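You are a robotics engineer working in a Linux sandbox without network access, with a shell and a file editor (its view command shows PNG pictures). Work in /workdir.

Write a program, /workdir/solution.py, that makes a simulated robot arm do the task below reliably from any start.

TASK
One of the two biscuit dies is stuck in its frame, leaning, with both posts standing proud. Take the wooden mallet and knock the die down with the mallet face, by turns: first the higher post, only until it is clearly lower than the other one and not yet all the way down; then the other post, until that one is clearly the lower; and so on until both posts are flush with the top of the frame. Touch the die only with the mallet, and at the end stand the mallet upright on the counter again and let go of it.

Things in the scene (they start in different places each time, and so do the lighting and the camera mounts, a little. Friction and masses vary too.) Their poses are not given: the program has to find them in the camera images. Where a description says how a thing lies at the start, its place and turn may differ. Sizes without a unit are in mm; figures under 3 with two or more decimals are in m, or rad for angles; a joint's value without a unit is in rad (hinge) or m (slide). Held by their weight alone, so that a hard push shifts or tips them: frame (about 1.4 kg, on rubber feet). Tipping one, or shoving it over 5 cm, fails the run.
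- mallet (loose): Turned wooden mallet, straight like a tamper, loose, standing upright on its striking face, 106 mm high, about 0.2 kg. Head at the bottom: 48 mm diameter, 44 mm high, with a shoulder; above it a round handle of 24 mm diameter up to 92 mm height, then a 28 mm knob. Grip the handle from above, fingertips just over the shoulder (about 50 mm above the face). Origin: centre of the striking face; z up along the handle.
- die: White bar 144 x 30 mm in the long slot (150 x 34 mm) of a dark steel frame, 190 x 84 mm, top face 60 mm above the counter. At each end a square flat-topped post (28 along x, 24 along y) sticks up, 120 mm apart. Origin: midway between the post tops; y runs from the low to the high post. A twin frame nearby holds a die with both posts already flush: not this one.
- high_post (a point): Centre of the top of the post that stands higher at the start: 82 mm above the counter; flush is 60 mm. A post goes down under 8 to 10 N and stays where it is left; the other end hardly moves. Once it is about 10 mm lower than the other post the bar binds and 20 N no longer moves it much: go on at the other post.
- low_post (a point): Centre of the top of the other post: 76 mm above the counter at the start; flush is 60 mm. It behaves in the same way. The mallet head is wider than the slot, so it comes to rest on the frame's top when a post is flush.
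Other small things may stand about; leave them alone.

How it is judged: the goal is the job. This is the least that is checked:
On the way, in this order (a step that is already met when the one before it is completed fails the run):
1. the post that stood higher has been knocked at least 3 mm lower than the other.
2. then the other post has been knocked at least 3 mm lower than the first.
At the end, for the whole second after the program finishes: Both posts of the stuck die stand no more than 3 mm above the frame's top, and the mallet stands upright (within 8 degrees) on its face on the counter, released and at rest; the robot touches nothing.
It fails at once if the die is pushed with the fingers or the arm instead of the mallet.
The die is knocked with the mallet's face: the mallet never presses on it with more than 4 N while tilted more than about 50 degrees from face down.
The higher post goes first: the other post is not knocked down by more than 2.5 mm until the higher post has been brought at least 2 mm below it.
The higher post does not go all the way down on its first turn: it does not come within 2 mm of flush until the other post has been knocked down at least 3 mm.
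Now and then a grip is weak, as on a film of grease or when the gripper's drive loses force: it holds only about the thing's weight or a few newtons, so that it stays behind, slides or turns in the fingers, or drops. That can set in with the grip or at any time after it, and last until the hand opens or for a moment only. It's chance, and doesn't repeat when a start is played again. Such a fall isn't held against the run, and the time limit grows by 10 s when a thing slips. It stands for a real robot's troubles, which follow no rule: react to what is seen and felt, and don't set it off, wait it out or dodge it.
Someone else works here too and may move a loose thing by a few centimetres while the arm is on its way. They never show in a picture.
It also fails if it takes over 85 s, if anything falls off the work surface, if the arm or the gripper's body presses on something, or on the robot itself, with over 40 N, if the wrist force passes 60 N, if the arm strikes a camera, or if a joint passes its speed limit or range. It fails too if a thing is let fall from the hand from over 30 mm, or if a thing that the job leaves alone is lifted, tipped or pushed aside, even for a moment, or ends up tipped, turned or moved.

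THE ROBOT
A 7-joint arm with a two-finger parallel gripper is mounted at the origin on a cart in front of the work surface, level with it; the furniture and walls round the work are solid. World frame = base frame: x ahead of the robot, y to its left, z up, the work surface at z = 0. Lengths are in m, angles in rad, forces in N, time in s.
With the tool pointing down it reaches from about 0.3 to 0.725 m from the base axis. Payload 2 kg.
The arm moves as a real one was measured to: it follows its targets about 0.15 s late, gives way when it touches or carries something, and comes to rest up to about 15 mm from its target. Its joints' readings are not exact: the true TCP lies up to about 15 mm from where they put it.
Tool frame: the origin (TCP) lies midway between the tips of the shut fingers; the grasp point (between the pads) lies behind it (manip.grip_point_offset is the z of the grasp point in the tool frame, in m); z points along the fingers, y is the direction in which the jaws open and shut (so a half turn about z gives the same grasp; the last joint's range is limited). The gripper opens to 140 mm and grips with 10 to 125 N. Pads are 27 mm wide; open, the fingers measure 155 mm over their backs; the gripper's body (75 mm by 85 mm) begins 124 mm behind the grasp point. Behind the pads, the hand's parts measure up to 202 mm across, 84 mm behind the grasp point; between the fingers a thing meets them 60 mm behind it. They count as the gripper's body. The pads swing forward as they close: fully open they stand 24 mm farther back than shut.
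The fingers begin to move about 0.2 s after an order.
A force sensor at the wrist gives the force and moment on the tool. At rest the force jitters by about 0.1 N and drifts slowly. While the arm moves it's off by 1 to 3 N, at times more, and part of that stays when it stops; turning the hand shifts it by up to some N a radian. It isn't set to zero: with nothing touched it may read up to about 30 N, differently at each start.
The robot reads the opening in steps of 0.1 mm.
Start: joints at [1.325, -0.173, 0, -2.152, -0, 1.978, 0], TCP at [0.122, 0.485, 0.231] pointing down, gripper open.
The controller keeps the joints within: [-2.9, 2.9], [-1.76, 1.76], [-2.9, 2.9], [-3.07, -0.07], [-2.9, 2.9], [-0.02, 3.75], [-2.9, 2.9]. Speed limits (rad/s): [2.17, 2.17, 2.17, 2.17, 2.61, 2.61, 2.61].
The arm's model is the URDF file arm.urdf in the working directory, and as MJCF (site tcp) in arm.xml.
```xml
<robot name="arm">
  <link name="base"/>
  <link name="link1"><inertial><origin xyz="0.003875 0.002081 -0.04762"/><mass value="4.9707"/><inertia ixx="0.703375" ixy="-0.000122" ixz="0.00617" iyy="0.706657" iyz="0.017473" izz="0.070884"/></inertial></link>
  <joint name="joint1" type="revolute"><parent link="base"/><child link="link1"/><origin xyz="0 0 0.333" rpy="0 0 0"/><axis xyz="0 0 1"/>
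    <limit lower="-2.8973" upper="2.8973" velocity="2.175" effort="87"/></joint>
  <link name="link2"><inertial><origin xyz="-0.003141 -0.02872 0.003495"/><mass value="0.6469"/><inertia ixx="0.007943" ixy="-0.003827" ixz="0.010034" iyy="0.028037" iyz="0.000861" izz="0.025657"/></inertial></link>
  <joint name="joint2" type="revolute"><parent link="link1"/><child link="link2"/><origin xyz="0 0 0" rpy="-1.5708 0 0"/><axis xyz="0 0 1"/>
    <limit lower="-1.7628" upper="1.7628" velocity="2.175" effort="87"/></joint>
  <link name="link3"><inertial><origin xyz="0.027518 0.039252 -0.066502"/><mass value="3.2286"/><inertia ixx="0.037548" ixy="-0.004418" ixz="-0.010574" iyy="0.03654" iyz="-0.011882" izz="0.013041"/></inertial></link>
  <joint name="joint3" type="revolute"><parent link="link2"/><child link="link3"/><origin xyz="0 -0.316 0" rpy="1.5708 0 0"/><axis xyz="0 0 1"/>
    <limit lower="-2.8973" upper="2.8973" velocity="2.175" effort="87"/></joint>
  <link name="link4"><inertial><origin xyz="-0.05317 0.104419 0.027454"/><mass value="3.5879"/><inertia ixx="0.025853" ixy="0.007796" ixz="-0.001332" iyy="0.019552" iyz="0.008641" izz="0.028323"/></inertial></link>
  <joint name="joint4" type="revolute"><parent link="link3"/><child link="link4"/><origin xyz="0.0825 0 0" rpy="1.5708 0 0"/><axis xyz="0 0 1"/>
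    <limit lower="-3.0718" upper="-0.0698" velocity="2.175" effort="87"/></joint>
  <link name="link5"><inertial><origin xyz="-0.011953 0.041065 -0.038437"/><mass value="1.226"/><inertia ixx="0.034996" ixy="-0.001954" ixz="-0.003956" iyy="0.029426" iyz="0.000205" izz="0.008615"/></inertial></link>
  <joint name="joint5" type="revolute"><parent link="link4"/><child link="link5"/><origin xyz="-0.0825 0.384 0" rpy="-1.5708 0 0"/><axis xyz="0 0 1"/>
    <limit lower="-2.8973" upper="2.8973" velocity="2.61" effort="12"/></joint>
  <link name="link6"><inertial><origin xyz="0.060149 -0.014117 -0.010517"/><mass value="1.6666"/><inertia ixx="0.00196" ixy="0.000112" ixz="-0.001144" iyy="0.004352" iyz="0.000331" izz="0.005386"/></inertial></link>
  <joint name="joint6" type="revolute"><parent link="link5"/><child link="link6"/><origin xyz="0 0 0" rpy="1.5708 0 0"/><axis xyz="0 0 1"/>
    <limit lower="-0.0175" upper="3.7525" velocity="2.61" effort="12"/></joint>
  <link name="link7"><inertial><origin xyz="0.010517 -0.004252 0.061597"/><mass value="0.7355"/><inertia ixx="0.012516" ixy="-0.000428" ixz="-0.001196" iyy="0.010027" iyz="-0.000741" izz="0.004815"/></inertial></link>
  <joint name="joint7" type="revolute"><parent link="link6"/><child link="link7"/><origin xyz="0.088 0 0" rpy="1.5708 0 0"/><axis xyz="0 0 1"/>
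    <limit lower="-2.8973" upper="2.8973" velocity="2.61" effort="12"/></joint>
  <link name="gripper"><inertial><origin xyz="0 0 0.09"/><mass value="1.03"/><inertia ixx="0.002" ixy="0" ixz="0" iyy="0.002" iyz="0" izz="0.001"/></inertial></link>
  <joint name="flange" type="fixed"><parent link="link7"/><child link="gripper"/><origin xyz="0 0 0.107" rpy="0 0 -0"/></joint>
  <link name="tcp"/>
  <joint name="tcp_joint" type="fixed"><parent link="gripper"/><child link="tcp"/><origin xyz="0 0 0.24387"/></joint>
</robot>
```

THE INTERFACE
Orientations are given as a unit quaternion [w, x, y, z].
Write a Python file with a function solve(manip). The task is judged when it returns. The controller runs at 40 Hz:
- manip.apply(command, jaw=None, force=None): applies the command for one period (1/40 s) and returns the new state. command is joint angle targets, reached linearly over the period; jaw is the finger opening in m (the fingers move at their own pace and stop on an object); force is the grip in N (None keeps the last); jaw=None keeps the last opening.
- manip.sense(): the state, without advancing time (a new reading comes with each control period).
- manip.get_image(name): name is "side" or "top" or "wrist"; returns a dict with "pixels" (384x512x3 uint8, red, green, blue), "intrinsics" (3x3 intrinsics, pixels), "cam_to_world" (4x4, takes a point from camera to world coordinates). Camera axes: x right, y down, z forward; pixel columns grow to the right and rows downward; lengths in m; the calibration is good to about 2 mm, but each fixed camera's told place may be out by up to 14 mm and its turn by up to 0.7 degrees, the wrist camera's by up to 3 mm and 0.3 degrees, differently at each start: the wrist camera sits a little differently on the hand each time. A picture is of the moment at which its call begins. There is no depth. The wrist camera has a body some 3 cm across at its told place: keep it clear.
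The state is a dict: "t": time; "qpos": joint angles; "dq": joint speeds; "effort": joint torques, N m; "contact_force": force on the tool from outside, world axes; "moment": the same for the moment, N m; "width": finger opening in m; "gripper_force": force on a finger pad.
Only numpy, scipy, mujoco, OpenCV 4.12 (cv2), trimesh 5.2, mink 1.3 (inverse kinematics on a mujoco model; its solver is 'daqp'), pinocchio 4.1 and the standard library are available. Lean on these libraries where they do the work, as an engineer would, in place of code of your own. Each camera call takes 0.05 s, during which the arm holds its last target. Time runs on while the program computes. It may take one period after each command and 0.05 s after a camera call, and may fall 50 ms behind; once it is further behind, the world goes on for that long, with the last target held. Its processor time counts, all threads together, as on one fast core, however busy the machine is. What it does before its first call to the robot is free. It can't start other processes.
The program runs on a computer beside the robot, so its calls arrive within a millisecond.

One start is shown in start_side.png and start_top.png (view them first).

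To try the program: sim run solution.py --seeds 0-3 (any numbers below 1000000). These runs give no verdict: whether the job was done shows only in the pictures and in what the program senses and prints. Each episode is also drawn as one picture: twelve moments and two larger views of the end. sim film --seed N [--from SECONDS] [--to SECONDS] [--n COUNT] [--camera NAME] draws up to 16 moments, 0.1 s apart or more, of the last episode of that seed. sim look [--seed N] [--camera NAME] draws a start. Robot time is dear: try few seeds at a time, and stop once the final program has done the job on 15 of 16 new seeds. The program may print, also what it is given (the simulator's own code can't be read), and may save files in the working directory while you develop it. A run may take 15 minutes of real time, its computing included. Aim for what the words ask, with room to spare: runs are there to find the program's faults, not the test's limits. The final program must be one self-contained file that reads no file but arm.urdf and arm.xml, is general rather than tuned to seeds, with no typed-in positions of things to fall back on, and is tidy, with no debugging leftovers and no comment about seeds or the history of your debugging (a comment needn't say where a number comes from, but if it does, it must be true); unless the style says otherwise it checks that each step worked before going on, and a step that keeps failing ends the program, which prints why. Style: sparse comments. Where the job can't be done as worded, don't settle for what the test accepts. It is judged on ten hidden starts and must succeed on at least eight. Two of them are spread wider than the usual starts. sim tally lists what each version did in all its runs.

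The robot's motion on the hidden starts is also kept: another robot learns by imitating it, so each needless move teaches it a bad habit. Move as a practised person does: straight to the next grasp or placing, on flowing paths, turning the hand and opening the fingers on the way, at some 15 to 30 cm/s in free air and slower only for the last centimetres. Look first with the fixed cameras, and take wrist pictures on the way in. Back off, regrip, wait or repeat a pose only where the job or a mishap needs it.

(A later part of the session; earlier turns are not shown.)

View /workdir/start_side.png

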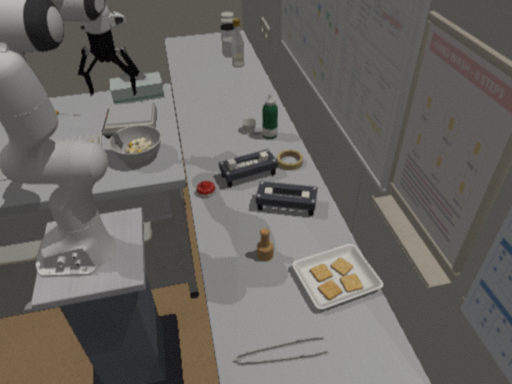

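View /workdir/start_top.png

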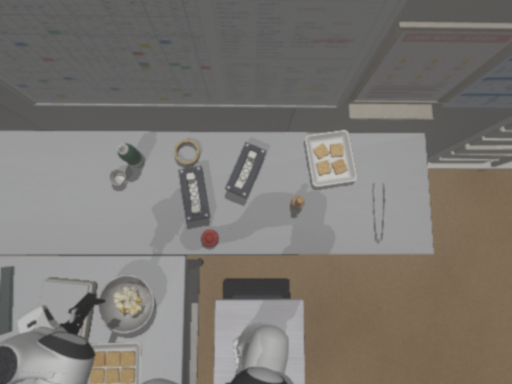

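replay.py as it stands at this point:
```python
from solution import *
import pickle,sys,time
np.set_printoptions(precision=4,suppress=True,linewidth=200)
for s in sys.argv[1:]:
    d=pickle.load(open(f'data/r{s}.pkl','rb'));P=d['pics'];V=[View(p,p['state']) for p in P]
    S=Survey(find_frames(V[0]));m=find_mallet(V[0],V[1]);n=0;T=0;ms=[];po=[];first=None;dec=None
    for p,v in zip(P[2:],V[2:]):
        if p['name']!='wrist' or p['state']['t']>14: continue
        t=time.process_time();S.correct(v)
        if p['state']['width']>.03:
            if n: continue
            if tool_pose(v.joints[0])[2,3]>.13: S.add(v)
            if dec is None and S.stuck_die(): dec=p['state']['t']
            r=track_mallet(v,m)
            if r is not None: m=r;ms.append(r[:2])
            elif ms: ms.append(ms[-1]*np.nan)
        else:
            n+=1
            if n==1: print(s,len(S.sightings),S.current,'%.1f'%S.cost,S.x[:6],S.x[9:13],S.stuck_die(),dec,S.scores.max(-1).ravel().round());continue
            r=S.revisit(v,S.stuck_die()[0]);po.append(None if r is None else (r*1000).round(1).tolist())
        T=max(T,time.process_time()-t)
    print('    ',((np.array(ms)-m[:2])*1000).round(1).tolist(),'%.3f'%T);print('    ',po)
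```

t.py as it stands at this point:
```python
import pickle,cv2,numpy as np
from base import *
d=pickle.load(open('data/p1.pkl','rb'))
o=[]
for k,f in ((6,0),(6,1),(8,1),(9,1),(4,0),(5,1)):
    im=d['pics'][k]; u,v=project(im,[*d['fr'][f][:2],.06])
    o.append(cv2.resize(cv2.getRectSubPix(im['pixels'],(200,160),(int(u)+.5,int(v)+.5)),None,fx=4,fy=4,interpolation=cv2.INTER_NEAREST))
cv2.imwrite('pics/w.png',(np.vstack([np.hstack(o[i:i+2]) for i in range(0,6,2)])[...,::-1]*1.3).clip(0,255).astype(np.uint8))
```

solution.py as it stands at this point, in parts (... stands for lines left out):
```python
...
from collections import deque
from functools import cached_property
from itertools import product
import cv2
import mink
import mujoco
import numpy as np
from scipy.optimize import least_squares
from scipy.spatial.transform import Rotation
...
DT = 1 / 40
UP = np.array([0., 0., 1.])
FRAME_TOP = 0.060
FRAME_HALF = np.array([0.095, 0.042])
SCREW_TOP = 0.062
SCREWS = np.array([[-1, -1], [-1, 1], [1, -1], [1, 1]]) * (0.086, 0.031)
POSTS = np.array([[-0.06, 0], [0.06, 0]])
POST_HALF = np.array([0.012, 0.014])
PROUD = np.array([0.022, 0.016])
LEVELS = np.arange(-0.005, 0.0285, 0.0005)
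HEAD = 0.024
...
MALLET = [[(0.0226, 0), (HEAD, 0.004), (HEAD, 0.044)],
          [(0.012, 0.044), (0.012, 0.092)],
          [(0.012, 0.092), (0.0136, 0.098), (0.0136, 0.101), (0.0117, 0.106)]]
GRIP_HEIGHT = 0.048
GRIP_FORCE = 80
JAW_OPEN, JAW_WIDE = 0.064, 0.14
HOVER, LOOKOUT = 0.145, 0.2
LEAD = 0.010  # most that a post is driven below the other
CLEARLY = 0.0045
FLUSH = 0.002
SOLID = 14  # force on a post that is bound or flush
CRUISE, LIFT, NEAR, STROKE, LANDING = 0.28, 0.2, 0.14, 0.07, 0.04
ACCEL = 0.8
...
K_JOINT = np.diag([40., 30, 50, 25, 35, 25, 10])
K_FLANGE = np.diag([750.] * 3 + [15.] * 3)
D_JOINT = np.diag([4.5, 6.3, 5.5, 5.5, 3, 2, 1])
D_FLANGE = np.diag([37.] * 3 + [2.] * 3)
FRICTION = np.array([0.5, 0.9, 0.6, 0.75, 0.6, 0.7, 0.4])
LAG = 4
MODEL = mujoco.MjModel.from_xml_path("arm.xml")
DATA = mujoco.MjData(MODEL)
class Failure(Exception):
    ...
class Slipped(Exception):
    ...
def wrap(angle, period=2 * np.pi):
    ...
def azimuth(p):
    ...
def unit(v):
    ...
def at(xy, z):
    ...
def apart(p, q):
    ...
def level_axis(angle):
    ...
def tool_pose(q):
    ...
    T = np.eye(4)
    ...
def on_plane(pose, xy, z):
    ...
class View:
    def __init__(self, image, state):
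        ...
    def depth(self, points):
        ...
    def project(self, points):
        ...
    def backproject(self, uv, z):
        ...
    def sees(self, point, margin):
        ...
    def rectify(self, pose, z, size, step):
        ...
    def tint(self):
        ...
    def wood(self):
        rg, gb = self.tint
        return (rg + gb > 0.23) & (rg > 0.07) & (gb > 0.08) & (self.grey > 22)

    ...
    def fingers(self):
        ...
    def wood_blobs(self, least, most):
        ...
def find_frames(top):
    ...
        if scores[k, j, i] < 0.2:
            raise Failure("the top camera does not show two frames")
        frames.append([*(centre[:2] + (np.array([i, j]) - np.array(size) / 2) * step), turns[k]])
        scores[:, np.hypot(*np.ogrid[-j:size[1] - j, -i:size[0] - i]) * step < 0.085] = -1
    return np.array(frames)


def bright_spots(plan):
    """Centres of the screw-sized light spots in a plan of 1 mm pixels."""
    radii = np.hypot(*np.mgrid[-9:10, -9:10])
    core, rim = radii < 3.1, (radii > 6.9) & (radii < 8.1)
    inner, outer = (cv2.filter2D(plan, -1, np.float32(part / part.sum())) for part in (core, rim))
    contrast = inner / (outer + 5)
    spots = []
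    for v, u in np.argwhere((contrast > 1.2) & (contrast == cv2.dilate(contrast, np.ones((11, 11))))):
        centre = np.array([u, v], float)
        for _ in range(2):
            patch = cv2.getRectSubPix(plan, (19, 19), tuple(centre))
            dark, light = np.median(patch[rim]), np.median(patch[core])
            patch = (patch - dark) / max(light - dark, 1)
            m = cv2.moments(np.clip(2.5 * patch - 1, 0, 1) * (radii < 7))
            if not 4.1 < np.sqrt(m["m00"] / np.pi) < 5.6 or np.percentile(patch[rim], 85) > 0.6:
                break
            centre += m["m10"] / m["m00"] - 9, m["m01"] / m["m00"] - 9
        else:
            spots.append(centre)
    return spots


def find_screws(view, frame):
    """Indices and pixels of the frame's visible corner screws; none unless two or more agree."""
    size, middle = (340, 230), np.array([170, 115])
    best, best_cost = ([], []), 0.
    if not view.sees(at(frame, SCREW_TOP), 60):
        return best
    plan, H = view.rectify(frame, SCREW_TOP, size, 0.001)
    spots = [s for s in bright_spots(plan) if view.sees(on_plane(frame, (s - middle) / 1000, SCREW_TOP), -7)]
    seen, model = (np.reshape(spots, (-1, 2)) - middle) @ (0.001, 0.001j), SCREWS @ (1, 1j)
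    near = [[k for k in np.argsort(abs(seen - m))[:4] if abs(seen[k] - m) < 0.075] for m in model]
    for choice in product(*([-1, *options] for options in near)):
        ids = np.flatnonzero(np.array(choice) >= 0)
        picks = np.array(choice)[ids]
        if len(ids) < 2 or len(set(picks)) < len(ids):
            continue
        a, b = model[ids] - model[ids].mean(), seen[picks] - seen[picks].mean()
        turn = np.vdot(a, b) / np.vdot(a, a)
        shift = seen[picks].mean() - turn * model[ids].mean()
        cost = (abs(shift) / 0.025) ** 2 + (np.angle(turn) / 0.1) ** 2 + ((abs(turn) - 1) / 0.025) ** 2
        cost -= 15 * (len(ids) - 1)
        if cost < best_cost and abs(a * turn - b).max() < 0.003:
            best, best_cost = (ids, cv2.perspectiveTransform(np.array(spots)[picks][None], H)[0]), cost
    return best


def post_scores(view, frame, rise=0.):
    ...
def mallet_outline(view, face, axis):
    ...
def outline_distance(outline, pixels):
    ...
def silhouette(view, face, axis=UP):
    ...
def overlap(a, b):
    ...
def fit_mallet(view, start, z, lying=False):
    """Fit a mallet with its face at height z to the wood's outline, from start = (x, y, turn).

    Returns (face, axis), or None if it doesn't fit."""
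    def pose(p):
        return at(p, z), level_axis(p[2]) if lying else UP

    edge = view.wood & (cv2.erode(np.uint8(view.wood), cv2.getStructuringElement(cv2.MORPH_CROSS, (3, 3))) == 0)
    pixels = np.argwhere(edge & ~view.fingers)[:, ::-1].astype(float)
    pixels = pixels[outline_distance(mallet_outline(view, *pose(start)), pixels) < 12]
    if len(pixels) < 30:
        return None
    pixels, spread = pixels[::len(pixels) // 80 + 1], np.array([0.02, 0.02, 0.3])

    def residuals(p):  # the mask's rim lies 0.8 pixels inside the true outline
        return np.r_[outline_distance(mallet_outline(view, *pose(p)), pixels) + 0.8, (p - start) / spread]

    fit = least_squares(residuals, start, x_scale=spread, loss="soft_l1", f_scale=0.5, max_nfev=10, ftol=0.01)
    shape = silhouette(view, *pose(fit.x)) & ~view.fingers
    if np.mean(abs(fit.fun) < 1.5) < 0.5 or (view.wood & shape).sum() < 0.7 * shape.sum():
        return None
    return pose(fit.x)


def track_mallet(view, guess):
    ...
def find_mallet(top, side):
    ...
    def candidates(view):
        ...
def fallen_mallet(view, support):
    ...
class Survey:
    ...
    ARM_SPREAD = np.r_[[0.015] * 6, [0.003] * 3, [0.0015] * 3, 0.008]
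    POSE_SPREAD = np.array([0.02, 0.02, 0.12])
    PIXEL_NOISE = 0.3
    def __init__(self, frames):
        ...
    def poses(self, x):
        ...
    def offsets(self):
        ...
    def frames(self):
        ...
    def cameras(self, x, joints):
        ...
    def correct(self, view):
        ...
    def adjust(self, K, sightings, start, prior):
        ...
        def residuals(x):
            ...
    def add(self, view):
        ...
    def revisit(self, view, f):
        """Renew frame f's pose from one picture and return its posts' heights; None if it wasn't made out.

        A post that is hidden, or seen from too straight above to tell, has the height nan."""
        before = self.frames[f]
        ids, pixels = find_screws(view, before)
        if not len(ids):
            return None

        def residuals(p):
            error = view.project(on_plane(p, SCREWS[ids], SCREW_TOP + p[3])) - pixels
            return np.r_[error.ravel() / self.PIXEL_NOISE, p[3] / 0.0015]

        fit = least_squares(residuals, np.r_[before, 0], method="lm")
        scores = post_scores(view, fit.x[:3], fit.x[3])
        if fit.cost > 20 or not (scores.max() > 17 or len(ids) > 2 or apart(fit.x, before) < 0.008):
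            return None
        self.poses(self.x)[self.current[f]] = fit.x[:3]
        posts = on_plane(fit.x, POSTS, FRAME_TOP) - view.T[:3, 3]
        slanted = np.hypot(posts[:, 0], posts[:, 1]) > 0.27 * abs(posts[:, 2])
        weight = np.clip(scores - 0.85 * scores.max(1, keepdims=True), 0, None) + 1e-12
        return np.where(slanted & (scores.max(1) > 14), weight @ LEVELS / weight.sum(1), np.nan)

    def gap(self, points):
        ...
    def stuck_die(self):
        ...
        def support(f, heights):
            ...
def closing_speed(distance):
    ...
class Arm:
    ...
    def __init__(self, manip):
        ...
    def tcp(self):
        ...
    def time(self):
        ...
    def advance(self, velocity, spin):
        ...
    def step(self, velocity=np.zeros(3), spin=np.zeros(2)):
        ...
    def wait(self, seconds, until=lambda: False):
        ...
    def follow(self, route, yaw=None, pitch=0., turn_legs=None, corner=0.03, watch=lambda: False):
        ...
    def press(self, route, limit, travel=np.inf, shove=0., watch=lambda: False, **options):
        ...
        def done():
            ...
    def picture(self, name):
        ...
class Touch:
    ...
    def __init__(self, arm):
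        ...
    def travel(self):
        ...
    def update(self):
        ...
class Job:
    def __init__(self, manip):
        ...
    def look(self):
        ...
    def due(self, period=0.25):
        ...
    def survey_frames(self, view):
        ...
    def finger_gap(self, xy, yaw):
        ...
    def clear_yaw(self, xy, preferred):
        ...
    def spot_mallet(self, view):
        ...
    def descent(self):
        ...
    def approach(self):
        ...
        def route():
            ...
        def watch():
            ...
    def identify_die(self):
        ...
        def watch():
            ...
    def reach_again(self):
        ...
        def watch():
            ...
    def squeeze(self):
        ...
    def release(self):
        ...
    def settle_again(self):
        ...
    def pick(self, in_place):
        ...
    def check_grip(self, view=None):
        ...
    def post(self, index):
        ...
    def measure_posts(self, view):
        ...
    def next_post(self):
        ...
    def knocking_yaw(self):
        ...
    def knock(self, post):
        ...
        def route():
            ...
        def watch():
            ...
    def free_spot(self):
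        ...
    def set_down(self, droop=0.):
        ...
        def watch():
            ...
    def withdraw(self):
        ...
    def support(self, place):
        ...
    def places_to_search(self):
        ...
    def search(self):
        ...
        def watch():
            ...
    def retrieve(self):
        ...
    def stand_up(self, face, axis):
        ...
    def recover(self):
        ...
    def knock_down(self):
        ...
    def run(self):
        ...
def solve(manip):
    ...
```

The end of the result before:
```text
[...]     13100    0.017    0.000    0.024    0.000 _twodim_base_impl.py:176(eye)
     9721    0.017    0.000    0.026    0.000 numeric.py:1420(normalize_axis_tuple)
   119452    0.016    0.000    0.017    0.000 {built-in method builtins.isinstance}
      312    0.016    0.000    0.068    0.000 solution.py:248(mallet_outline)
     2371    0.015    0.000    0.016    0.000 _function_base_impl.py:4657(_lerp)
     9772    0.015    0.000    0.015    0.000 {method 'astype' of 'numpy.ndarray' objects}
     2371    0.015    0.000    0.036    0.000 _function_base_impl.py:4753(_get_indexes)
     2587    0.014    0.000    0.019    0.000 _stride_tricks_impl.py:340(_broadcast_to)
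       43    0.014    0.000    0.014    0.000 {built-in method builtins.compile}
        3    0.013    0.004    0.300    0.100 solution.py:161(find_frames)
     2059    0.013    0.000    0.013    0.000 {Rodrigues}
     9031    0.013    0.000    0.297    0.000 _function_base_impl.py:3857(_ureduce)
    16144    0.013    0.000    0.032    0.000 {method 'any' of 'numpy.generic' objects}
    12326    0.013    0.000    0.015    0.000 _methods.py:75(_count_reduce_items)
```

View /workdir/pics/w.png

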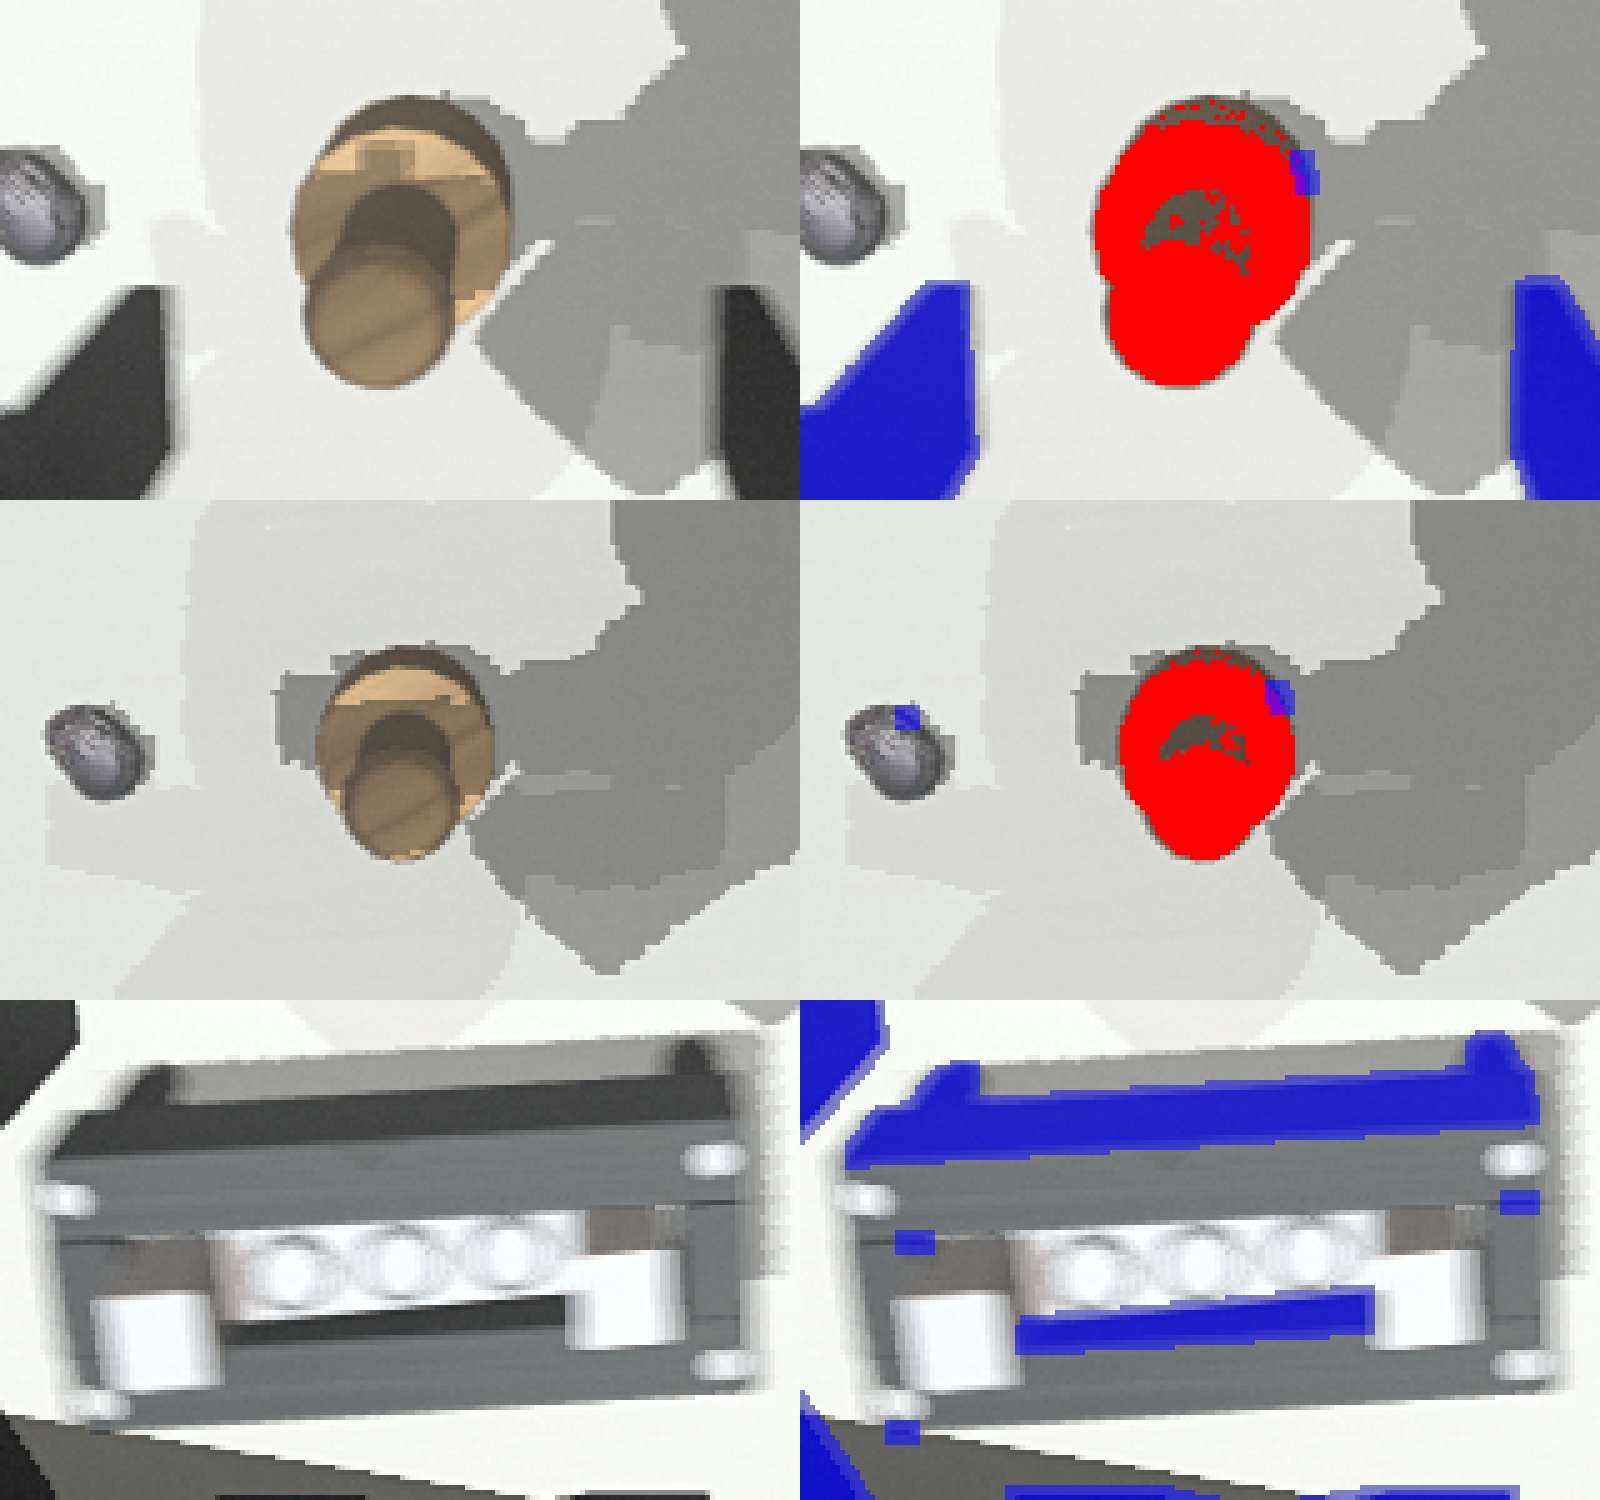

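```bash
cd /workdir; python - <<'E'
exec(open('ed.py').read())
between("def bright_spots(plan):","def find_screws",'''def bright_spots(plan):
    """Centres of the screw-sized light spots in a plan of 1 mm pixels."""
    radii = np.hypot(*np.mgrid[-9:10, -9:10])
    core, rim = radii < 3.1, (radii > 6.9) & (radii < 8.1)
    contrast = (cv2.GaussianBlur(plan, (0, 0), 2) / (cv2.GaussianBlur(plan, (0, 0), 4.5) + 3))[9:-9, 9:-9]
    rows, columns = np.nonzero((contrast > 1.05) & (contrast == cv2.dilate(contrast, np.ones((9, 9), np.uint8))))
    patches = np.lib.stride_tricks.sliding_window_view(plan, (19, 19))[rows, columns]
    lights, (darks, edges) = np.median(patches[:, core], 1), np.percentile(patches[:, rim], (35, 75), 1)
    spots = []
    for k in np.flatnonzero((lights > 1.35 * darks + 5) & (edges < 0.45 * darks + 0.55 * lights)):
        centre = np.array([columns[k], rows[k]]) + 9.
        for _ in range(4):
            patch = (cv2.getRectSubPix(plan, (19, 19), tuple(centre)) - darks[k]) / (lights[k] - darks[k])
            m = cv2.moments(np.clip(2.5 * patch - 1.2, 0, 1) * (radii < 6.4))
            if not 3.6 < np.sqrt(m["m00"] / np.pi) < 5.5:
                break
            centre += m["m10"] / m["m00"] - 9, m["m01"] / m["m00"] - 9
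        else:
            spots.append(centre)
    return spots


''')
rep("        return (rg + gb > 0.23) & (rg > 0.07) & (gb > 0.08) & (self.grey > 22)\n","""        mask = np.uint8((rg + gb > 0.15) & (rg > 0.05) & (gb > 0.06) & (self.grey > 22))
        for operation in (cv2.MORPH_CLOSE, cv2.MORPH_OPEN):
            mask = cv2.morphologyEx(mask, operation, np.ones((3, 3), np.uint8))
        return mask > 0
""")
rep('''    def residuals(p):  # the mask's rim lies 0.8 pixels inside the true outline
        return np.r_[outline_distance(mallet_outline(view, *pose(p)), pixels) + 0.8, (p - start) / spread]
''','''    def residuals(p):  # the mask's rim lies half a pixel inside the true outline
        return np.r_[outline_distance(mallet_outline(view, *pose(p)), pixels) + 0.5, (p - start) / spread]
''')
rep("    if len(pixels) < 30:","    if len(pixels) < 30:")
save()
E
cat > t12.py <<'E'
from solution import *
import pickle,glob
np.set_printoptions(precision=3,suppress=True,linewidth=200);o=[]
for s in range(16):
    d=pickle.load(open(f'data/r{s}.pkl','rb'));P=d['pics'];V=[View(p,p['state']) for p in P]
    k=[i for i,p in enumerate(P) if p['name']=='wrist' and tool_pose(p['state']['qpos'])[2,3]<.15][0]
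    row=[]
    for v in (V[k],V[0],V[1]):
        m=v.rgb.copy();m[v.wood]=(255,0,0);row.append(cv2.resize(m,(256,192),interpolation=cv2.INTER_AREA))
    o.append(np.hstack(row));print(s,find_mallet(V[0],V[1]))
o+=o[:2]
cv2.imwrite('pics/w.png',np.vstack([np.hstack(o[i:i+2]) for i in range(0,16,2)])[...,::-1])
E
python t12.py; OMP_NUM_THREADS=1 OPENBLAS_NUM_THREADS=1 python replay.py 0 1 2 3 4 5 6 7 8 9 10 11 12 13 14 15
```

View /workdir/pics/w.png

```text
0 [ 0.502 -0.255  0.   ]
1 [ 0.538 -0.092  0.   ]
2 [ 0.431 -0.202  0.   ]
3 [ 0.492 -0.252  0.   ]
4 [ 0.397 -0.104  0.   ]
5 [ 0.42  -0.144  0.   ]
6 [ 0.431 -0.199  0.   ]
7 [ 0.408 -0.281  0.   ]
8 [ 0.513 -0.124  0.   ]
9 [ 0.591 -0.058  0.   ]
10 [ 0.436 -0.027  0.   ]
11 [ 0.498 -0.075  0.   ]
12 [ 0.435 -0.189  0.   ]
13 [ 0.599 -0.083  0.   ]
14 [ 0.436 -0.157  0.   ]
15 [ 0.533 -0.036  0.   ]
0 32 [0, 1] 6.5 [ 0.0043 -0.0025 -0.0085  0.0275 -0.0001 -0.0273] [-0.0007 -0.0006 -0.0001 -0.0004] (0, array([0.022, 0.016])) 2.225 [ 91.  85. 125. 107.]
     [[-0.1, -0.3], [0.1, 0.9], [0.1, 1.1], [-0.0, 0.6], [-0.0, 0.6], [0.1, 0.1], [0.0, 0.0]] 0.032
     [[21.8, 15.7], [nan, 15.7], [6.5, nan], [nan, 1.9], [nan, 1.7], [0.8, 1.0], [0.7, nan]]
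1 32 [0, 1] 5.5 [ 0.0042  0.0027 -0.009   0.0237  0.0025 -0.0196] [ 0.     -0.0007 -0.0003 -0.0002] (0, array([0.022, 0.016])) 1.325 [75. 65. 83. 92.]
     [[-0.9, -1.1], [-0.4, 1.3], [-0.2, -0.1], [0.2, 0.2], [0.0, 0.0]] 0.033
     [None, [nan, nan], [nan, 15.3], [nan, 15.4], [nan, 15.5], [4.4, nan], [5.2, -0.3], [nan, 1.0]]
2 20 [2, 1] 3.8 [ 0.0019 -0.0032 -0.0083  0.0169  0.0003 -0.0208] [-0.0003 -0.0002 -0.0001  0.0021] (0, array([0.022, 0.016])) 2.4833 [69. 96. 44. 25.]
     [[-2.6, -2.3], [-1.8, -1.3], [-1.1, -1.8], [-0.6, -0.1], [-0.2, -0.0], [0.0, 0.0]] 0.037
     [None, None, [5.8, nan], [6.3, nan], [nan, 1.0], None]
3 23 [0, 1] 5.4 [ 0.0052 -0.0085 -0.0088  0.0249  0.002  -0.0239] [-0.0007 -0.      0.0002 -0.0007] (1, array([0.016, 0.022])) 2.075 [97. 66. 64. 45.]
     [[-1.3, -3.9], [-0.5, -1.2], [0.0, -0.1], [-0.0, 0.1], [0.0, 0.0]] 0.033
     [None, [15.7, 21.7], [15.2, nan], None, [-1.1, nan], [nan, -0.8]]
4 21 [0, 1] 7.0 [ 0.0021  0.0019 -0.005   0.0252 -0.0009 -0.0221] [-0.0006 -0.0003  0.      0.0013] (1, array([0.022, 0.016])) 2.1083 [52. 68. 35. 68.]
     [[-0.3, -1.0], [-0.2, -1.1], [-0.0, 0.0], [0.0, 0.0]] 0.036
     [None, [22.0, 15.7], [nan, 15.0], [nan, 15.6], [nan, 15.3], [nan, 15.2], [4.5, nan], [4.9, nan], [nan, 0.2]]
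5 22 [0, 2] 12.9 [ 0.0092 -0.0057 -0.0007  0.0181  0.001  -0.0201] [-0.0004  0.0002  0.0001  0.002 ] (0, array([0.016, 0.022])) 1.6917 [91. 61. 36. 34.]
     [[0.1, -0.4], [0.3, 0.1], [0.5, 0.2], [-0.0, 0.1], [0.0, 0.0]] 0.045
     [None, [15.8, 21.7], [nan, nan], [14.1, 5.5], [-0.2, 5.4], [nan, nan], [nan, -2.1], [nan, -1.5], [nan, -1.6]]
6 27 [0, 1] 3.9 [ 0.0049 -0.0079 -0.0116  0.0213  0.0059 -0.0219] [-0.0006  0.      0.0004  0.0003] (1, array([0.016, 0.022])) 2.1167 [74. 74. 81. 72.]
     [[0.2, -0.4], [0.1, 0.1], [0.2, 0.1], [0.0, 0.0]] 0.032
     [None, [15.0, 21.9], [14.6, 21.5], [15.7, 6.8], [0.3, 8.0], [nan, -4.4]]
7 23 [0, 1] 10.8 [ 0.0045 -0.0004 -0.0089  0.0221  0.0031 -0.0175] [-0.0002 -0.0006  0.0002 -0.0002] (1, array([0.016, 0.022])) 1.3583 [97. 89. 55. 48.]
     [[-0.3, -0.3], [0.3, -0.3], [0.3, 0.1], [0.0, 0.0]] 0.024
     [None, None, [nan, nan], [17.8, 6.7], [-0.1, 7.0], None]
8 25 [0, 1] 4.8 [ 0.0039 -0.0048 -0.0087  0.0181  0.0019 -0.0187] [-0.0008 -0.0006  0.0002  0.0051] (0, array([0.016, 0.022])) 2.4833 [47. 54. 78. 72.]
     [[1.0, -3.1], [0.9, 0.8], [0.3, 0.6], [-0.1, -0.1], [0.0, 0.0]] 0.035
     [[15.7, 21.9], None, [nan, nan], [nan, nan], [15.1, nan], [-0.1, nan], None]
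9 30 [0, 1] 25.5 [ 0.0111  0.0097 -0.0007  0.0238  0.0036 -0.0253] [-0.0006 -0.0006  0.0002  0.0021] (1, array([0.016, 0.022])) 1.875 [77. 99. 74. 78.]
     [[-2.1, -8.3], [-1.9, -8.6], [-0.3, -3.0], [0.1, -0.3], [0.0, 0.0]] 0.035
     [[15.3, nan], [15.2, nan], [15.2, nan], [15.6, 6.1], [-0.1, 6.7], [2.7, nan]]
10 19 [0, 1] 3.5 [ 0.0001 -0.0018 -0.0071  0.025  -0.003  -0.0195] [-0.0003 -0.0002  0.     -0.0011] (1, array([0.022, 0.016])) 2.875 [87. 69.  0. 17.]
     [[-0.3, -2.5], [-0.8, -2.5], [-0.7, -1.1], [-0.7, -0.2], [-0.5, 0.2], [0.0, 0.0]] 0.044
     [None, None, [nan, 15.9], [5.0, nan], [6.3, nan], [nan, 0.4]]
11 27 [0, 2] 18.5 [-0.0055 -0.0066 -0.0184  0.0165  0.0054 -0.0187] [-0.0004 -0.0004  0.0007  0.0083] (0, array([0.022, 0.016])) 2.3 [48. 48. 52. 51.]
     [[1.5, 1.1], [0.0, -0.4], [0.1, -1.9], [0.5, -0.7], [0.0, 0.0]] 0.034
     [None, [7.5, nan], [7.7, 0.8], [nan, 2.3]]
12 21 [0, 1] 7.3 [ 0.0057 -0.0008 -0.0113  0.0251  0.0075 -0.0254] [-0.0006  0.0002  0.0004  0.0014] (0, array([0.022, 0.016])) 1.3667 [88. 68. 53. 36.]
     [[-0.1, -1.1], [0.3, 0.6], [0.1, 0.6], [0.0, 0.0]] 0.053
     [None, None, [nan, 15.9], [5.1, nan], [5.5, nan], [nan, 0.5]]
13 31 [0, 2] 19.0 [ 0.0099  0.0067 -0.0046  0.0211  0.0071 -0.0234] [-0.0019 -0.0014 -0.0002  0.    ] (1, array([0.022, 0.016])) 1.3667 [90. 98. 69. 83.]
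     [[-0.6, -1.8], [-0.6, -0.5], [0.1, 0.4], [0.0, 0.0]] 0.036
     [None, [22.6, 15.8], [nan, 15.6], [5.3, nan]]
14 35 [0, 1] 17.7 [-0.0024  0.0005 -0.0151  0.0249  0.006  -0.0249] [-0.0012 -0.0009  0.0006  0.0024] (0, array([0.022, 0.016])) 1.1667 [77. 57. 78. 87.]
     [[-1.0, -0.8], [-0.3, -0.0], [-0.4, -0.1], [0.0, -0.2], [0.0, 0.0]] 0.034
     [[nan, nan], [nan, 15.5], [4.6, 15.5], [7.4, 0.1], [nan, 1.7]]
     [[1.7, -9.2], [0.6, 0.8], [0.8, -1.1], [-1.0, -1.6], [-1.2, -3.6], [-0.4, -0.5], [0.0, 0.0]] 0.034
     []
```

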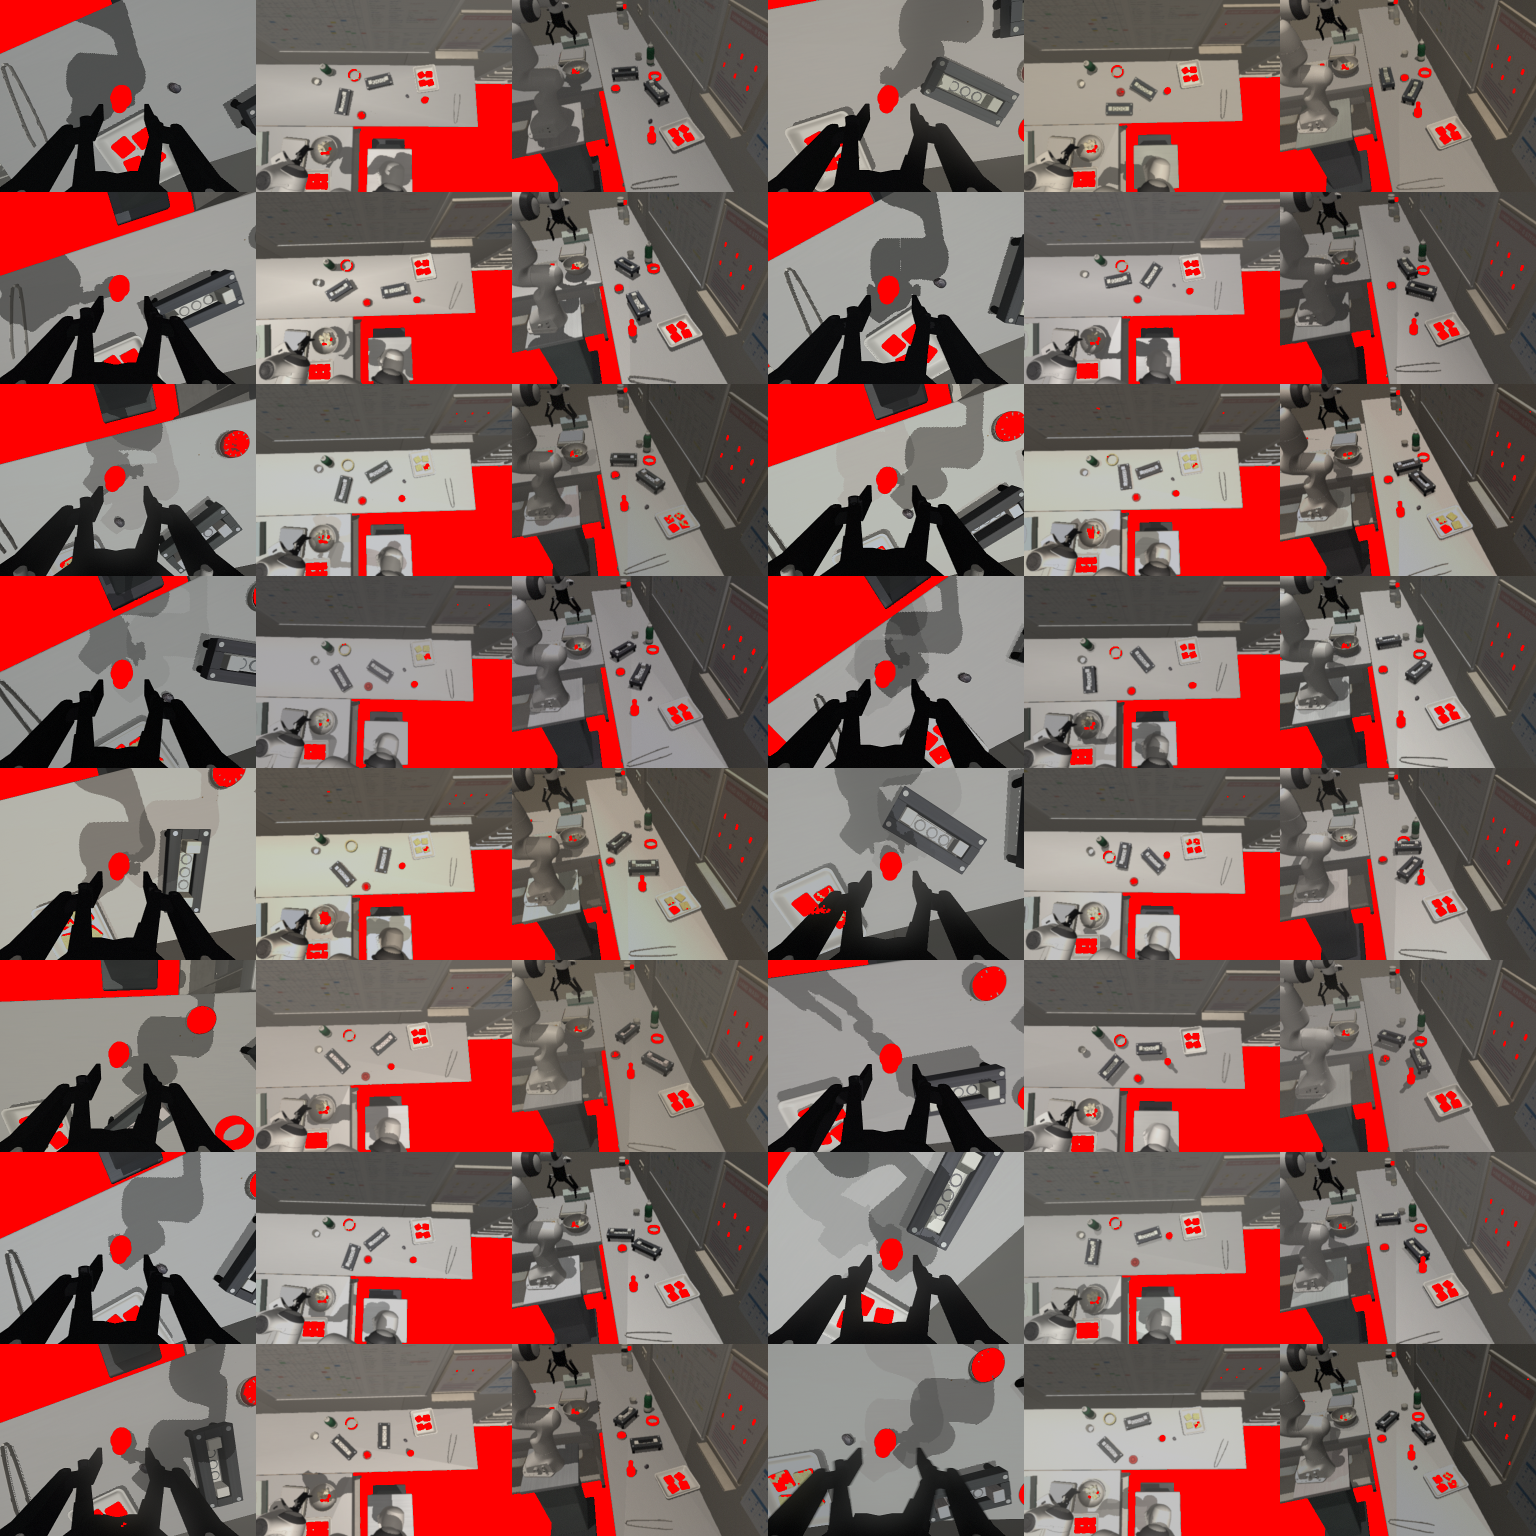

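```bash
cd /workdir; python - <<'E'
exec(open('ed.py').read())
rep("    lights, (darks, edges) = np.median(patches[:, core], 1), np.percentile(patches[:, rim], (35, 75), 1)\n","    lights = np.median(patches[:, core], 1)\n    shades, darks, edges = np.percentile(patches[:, rim], (8, 45, 75), 1)\n")
rep("(edges < 0.45 * darks + 0.55 * lights)):","(edges < 0.45 * darks + 0.55 * lights) & (shades > 0.72 * darks)):")
rep("(rg > 0.05) & (gb","(rg > 0.05) & (rg < 0.5) & (gb")
rep("if fit.cost > 20 or not","if fit.cost > 60 or not")
rep("slanted & (scores.max(1) > 14),","slanted & (scores.max(1) > 14) & (fit.cost < 10),")
save()
E
sed -i 's/            if n==1: print/            if n==1: pr=1\n            if n==1: print/; s/^    print(.    .,((np/    if n==0: print(s,len(S.sightings),S.cost,S.x[:6],S.stuck_die(),dec,S.scores.max(-1).ravel().round())\n&/' replay.py
OMP_NUM_THREADS=1 OPENBLAS_NUM_THREADS=1 python replay.py 0 1 2 3 4 5 6 7 8 9 10 11 12 13 14 15 | grep -v '^     .*\] 0\.0'
cat > t13.py <<'E'
from solution import *
import pickle
np.set_printoptions(precision=2,suppress=True,linewidth=200)
for s in range(16):
    d=pickle.load(open(f'data/r{s}.pkl','rb'));P=d['pics'];A=[];B=[]
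    for p in [p for p in P if p['name']=='wrist' and tool_pose(p['state']['qpos'])[2,3]<.15 and p['state']['width']>.03][:3]:
        v=View(p,p['state']);n,lab=cv2.connectedComponents(np.uint8(v.wood));k=np.bincount(lab[180:230,225:275].ravel(),minlength=2)[1:].argmax()+1;m=np.uint8(lab==k)
        ring=(cv2.dilate(m,np.ones((25,25)))>0)&~(cv2.dilate(np.uint8(v.wood),np.ones((7,7)))>0)&~v.fingers;ins=cv2.erode(m,np.ones((5,5)))>0
        A+=list(sum(v.tint)[ring]);B+=list(sum(v.tint)[ins])
    print(s,np.percentile(A,[50,90,98]),np.percentile(B,[3,20,50,90]))
E
python t13.py
```

```text
0 29 [0, 1] 5.9 [ 0.0043 -0.0022 -0.0086  0.0273 -0.0001 -0.0272] [-0.0007 -0.0005 -0.0001 -0.0005] (0, array([0.022, 0.016])) 2.225 [ 91.  85. 125. 107.]
     [[21.8, 15.7], [nan, 15.7], [6.4, nan], [nan, 1.9], [nan, 1.7], [0.8, 1.0], [0.7, nan]]
1 27 [0, 1] 5.1 [ 0.0029  0.0015 -0.0101  0.0238  0.0024 -0.02  ] [-0.0001 -0.0005 -0.0001 -0.0003] (0, array([0.022, 0.016])) 1.325 [75. 65. 58. 67.]
     [None, [nan, nan], [nan, 15.3], [nan, 15.4], [nan, 15.5], [4.4, nan], [5.2, -0.3], [nan, 1.0]]
2 19 [2, 1] 3.3 [ 0.0012 -0.0034 -0.0092  0.0174  0.0009 -0.0215] [-0.0003 -0.0002 -0.0001  0.0018] (0, array([0.022, 0.016])) 2.4833 [69. 96. 44. 25.]
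     [None, [22.2, 15.5], [6.5, nan], [7.1, nan], [nan, 1.1], [nan, nan]]
3 23 [0, 1] 5.4 [ 0.0052 -0.0085 -0.0088  0.0249  0.0021 -0.0239] [-0.0007 -0.      0.0002 -0.0007] (1, array([0.016, 0.022])) 2.075 [97. 66. 64. 45.]
     [None, [15.7, 21.7], [15.1, nan], [16.9, nan], [0.6, nan], [nan, -0.7]]
4 17 [0, 1] 3.3 [ 0.0031 -0.004  -0.0039  0.0222 -0.0022 -0.0198] [-0.0004 -0.0001  0.      0.0033] (1, array([0.022, 0.016])) 2.4833 [52. 67. 35. 47.]
     [None, [22.0, 15.7], [nan, 15.1], [nan, 15.8], [nan, 15.4], [nan, 15.5], [4.4, nan], [4.8, nan], [nan, 0.3]]
5 20 [0, 1] 3.5 [ 0.0107 -0.0026  0.002   0.0205 -0.0004 -0.0234] [-0.0006  0.0003  0.      0.0002] (0, array([0.016, 0.022])) 1.6917 [90. 61. 24. 35.]
     [None, [15.7, 21.7], [nan, nan], None, [-0.2, 5.4], [nan, nan], [nan, -2.0], [nan, -2.0], [nan, -2.1]]
6 26 [0, 1] 3.8 [ 0.0053 -0.0072 -0.0111  0.0214  0.0054 -0.0218] [-0.0006  0.0001  0.0004  0.0003] (1, array([0.016, 0.022])) 2.1167 [74. 74. 80. 72.]
     [None, [15.1, 21.9], [14.6, 21.5], [15.7, 6.8], [0.2, 8.0], [nan, -4.4]]
7 18 [0, 1] 3.0 [ 0.0069  0.001  -0.0057  0.023   0.0006 -0.0194] [-0.0003 -0.0002  0.0002 -0.    ] (1, array([0.016, 0.022])) 1.3583 [97. 88. 44. 24.]
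     [None, None, [nan, nan], [16.4, 6.4], [-0.1, 7.8], None]
8 23 [0, 1] 4.7 [ 0.0036 -0.0043 -0.009   0.0181  0.002  -0.0188] [-0.0007 -0.0004  0.0002  0.0056] (0, array([0.016, 0.022])) 2.4833 [47. 54. 78. 72.]
     [[15.7, 21.9], None, [nan, nan], [nan, nan], [16.3, nan], [-0.2, nan], None]
9 28 [0, 1] 13.1 [ 0.0069  0.0074 -0.0064  0.0221  0.0063 -0.0238] [-0.0007 -0.0008  0.0003  0.0027] (1, array([0.016, 0.022])) 1.875 [77. 99. 75. 77.]
     [[15.3, nan], [15.2, nan], [15.1, nan], [15.6, 6.2], [-0.0, 6.7], [2.7, nan]]
10 19 [0, 1] 3.5 [ 0.0001 -0.0018 -0.0071  0.025  -0.003  -0.0195] [-0.0003 -0.0002  0.     -0.0011] (1, array([0.022, 0.016])) 2.875 [87. 69.  0. 17.]
     [None, None, [nan, 15.9], [5.0, nan], [6.3, nan], [nan, 0.4]]
11 17 [0, 1] 5.8 [-0.0013 -0.0004 -0.0127  0.0176  0.0008 -0.0195] [-0.0002 -0.0004  0.0001  0.008 ] (0, array([0.022, 0.016])) 2.65 [35. 16. 52. 35.]
     [[nan, 16.4], [7.6, nan], [7.8, 0.9], [nan, 2.2]]
12 19 [0, 1] 4.4 [ 0.0074 -0.0023 -0.0096  0.0242  0.0069 -0.0252] [-0.0004  0.0002  0.0003  0.0017] (0, array([0.022, 0.016])) 1.3667 [101.  94.  26.  13.]
     [None, None, [nan, 16.0], [5.0, nan], [6.0, nan], None]
13 21 [0, 1] 9.4 [ 0.0096  0.0088 -0.0044  0.0215  0.0057 -0.0231] [-0.0019 -0.0009  0.      0.0003] (1, array([0.022, 0.016])) 1.7167 [66. 61. 69. 63.]
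     [None, [22.4, 15.8], [nan, 15.5], [5.4, nan]]
14 29 [0, 1] 5.8 [ 0.001  -0.0008 -0.0111  0.0249  0.0036 -0.0257] [-0.0008 -0.0005  0.0003  0.0012] (0, array([0.022, 0.016])) 1.5167 [69. 56. 78. 87.]
     [[nan, nan], [nan, 15.6], [5.3, 15.7], [7.5, 0.1], [nan, 1.7]]
15 29 15.380096233340005 [ 0.0116  0.0017 -0.0038  0.0276  0.0005 -0.0257] (1, array([0.022, 0.016])) 2.4583 [42. 60. 44. 68.]
     []
0 [-0.    0.    0.01] [0.45 0.46 0.47 0.48]
1 [0.   0.01 0.02] [0.36 0.4  0.42 0.45]
2 [0.   0.01 0.01] [0.38 0.43 0.48 0.51]
3 [-0.    0.01  0.01] [0.43 0.44 0.45 0.46]
4 [0.01 0.02 0.02] [0.36 0.41 0.44 0.46]
5 [0.02 0.03 0.04] [0.42 0.45 0.48 0.5 ]
6 [0.   0.01 0.01] [0.39 0.42 0.49 0.52]
7 [0.   0.01 0.02] [0.5  0.52 0.54 0.55]
8 [0.04 0.04 0.05] [0.49 0.51 0.52 0.54]
9 [0.   0.01 0.01] [0.23 0.28 0.36 0.41]
10 [0.   0.01 0.02] [0.44 0.46 0.49 0.51]
11 [0.   0.01 0.01] [0.38 0.43 0.46 0.51]
12 [0.   0.01 0.01] [0.41 0.46 0.47 0.49]
13 [0.   0.01 0.01] [0.39 0.41 0.42 0.44]
14 [0.01 0.02 0.03] [0.27 0.32 0.38 0.4 ]
15 [0.01 0.01 0.02] [0.21 0.26 0.36 0.4 ]
```

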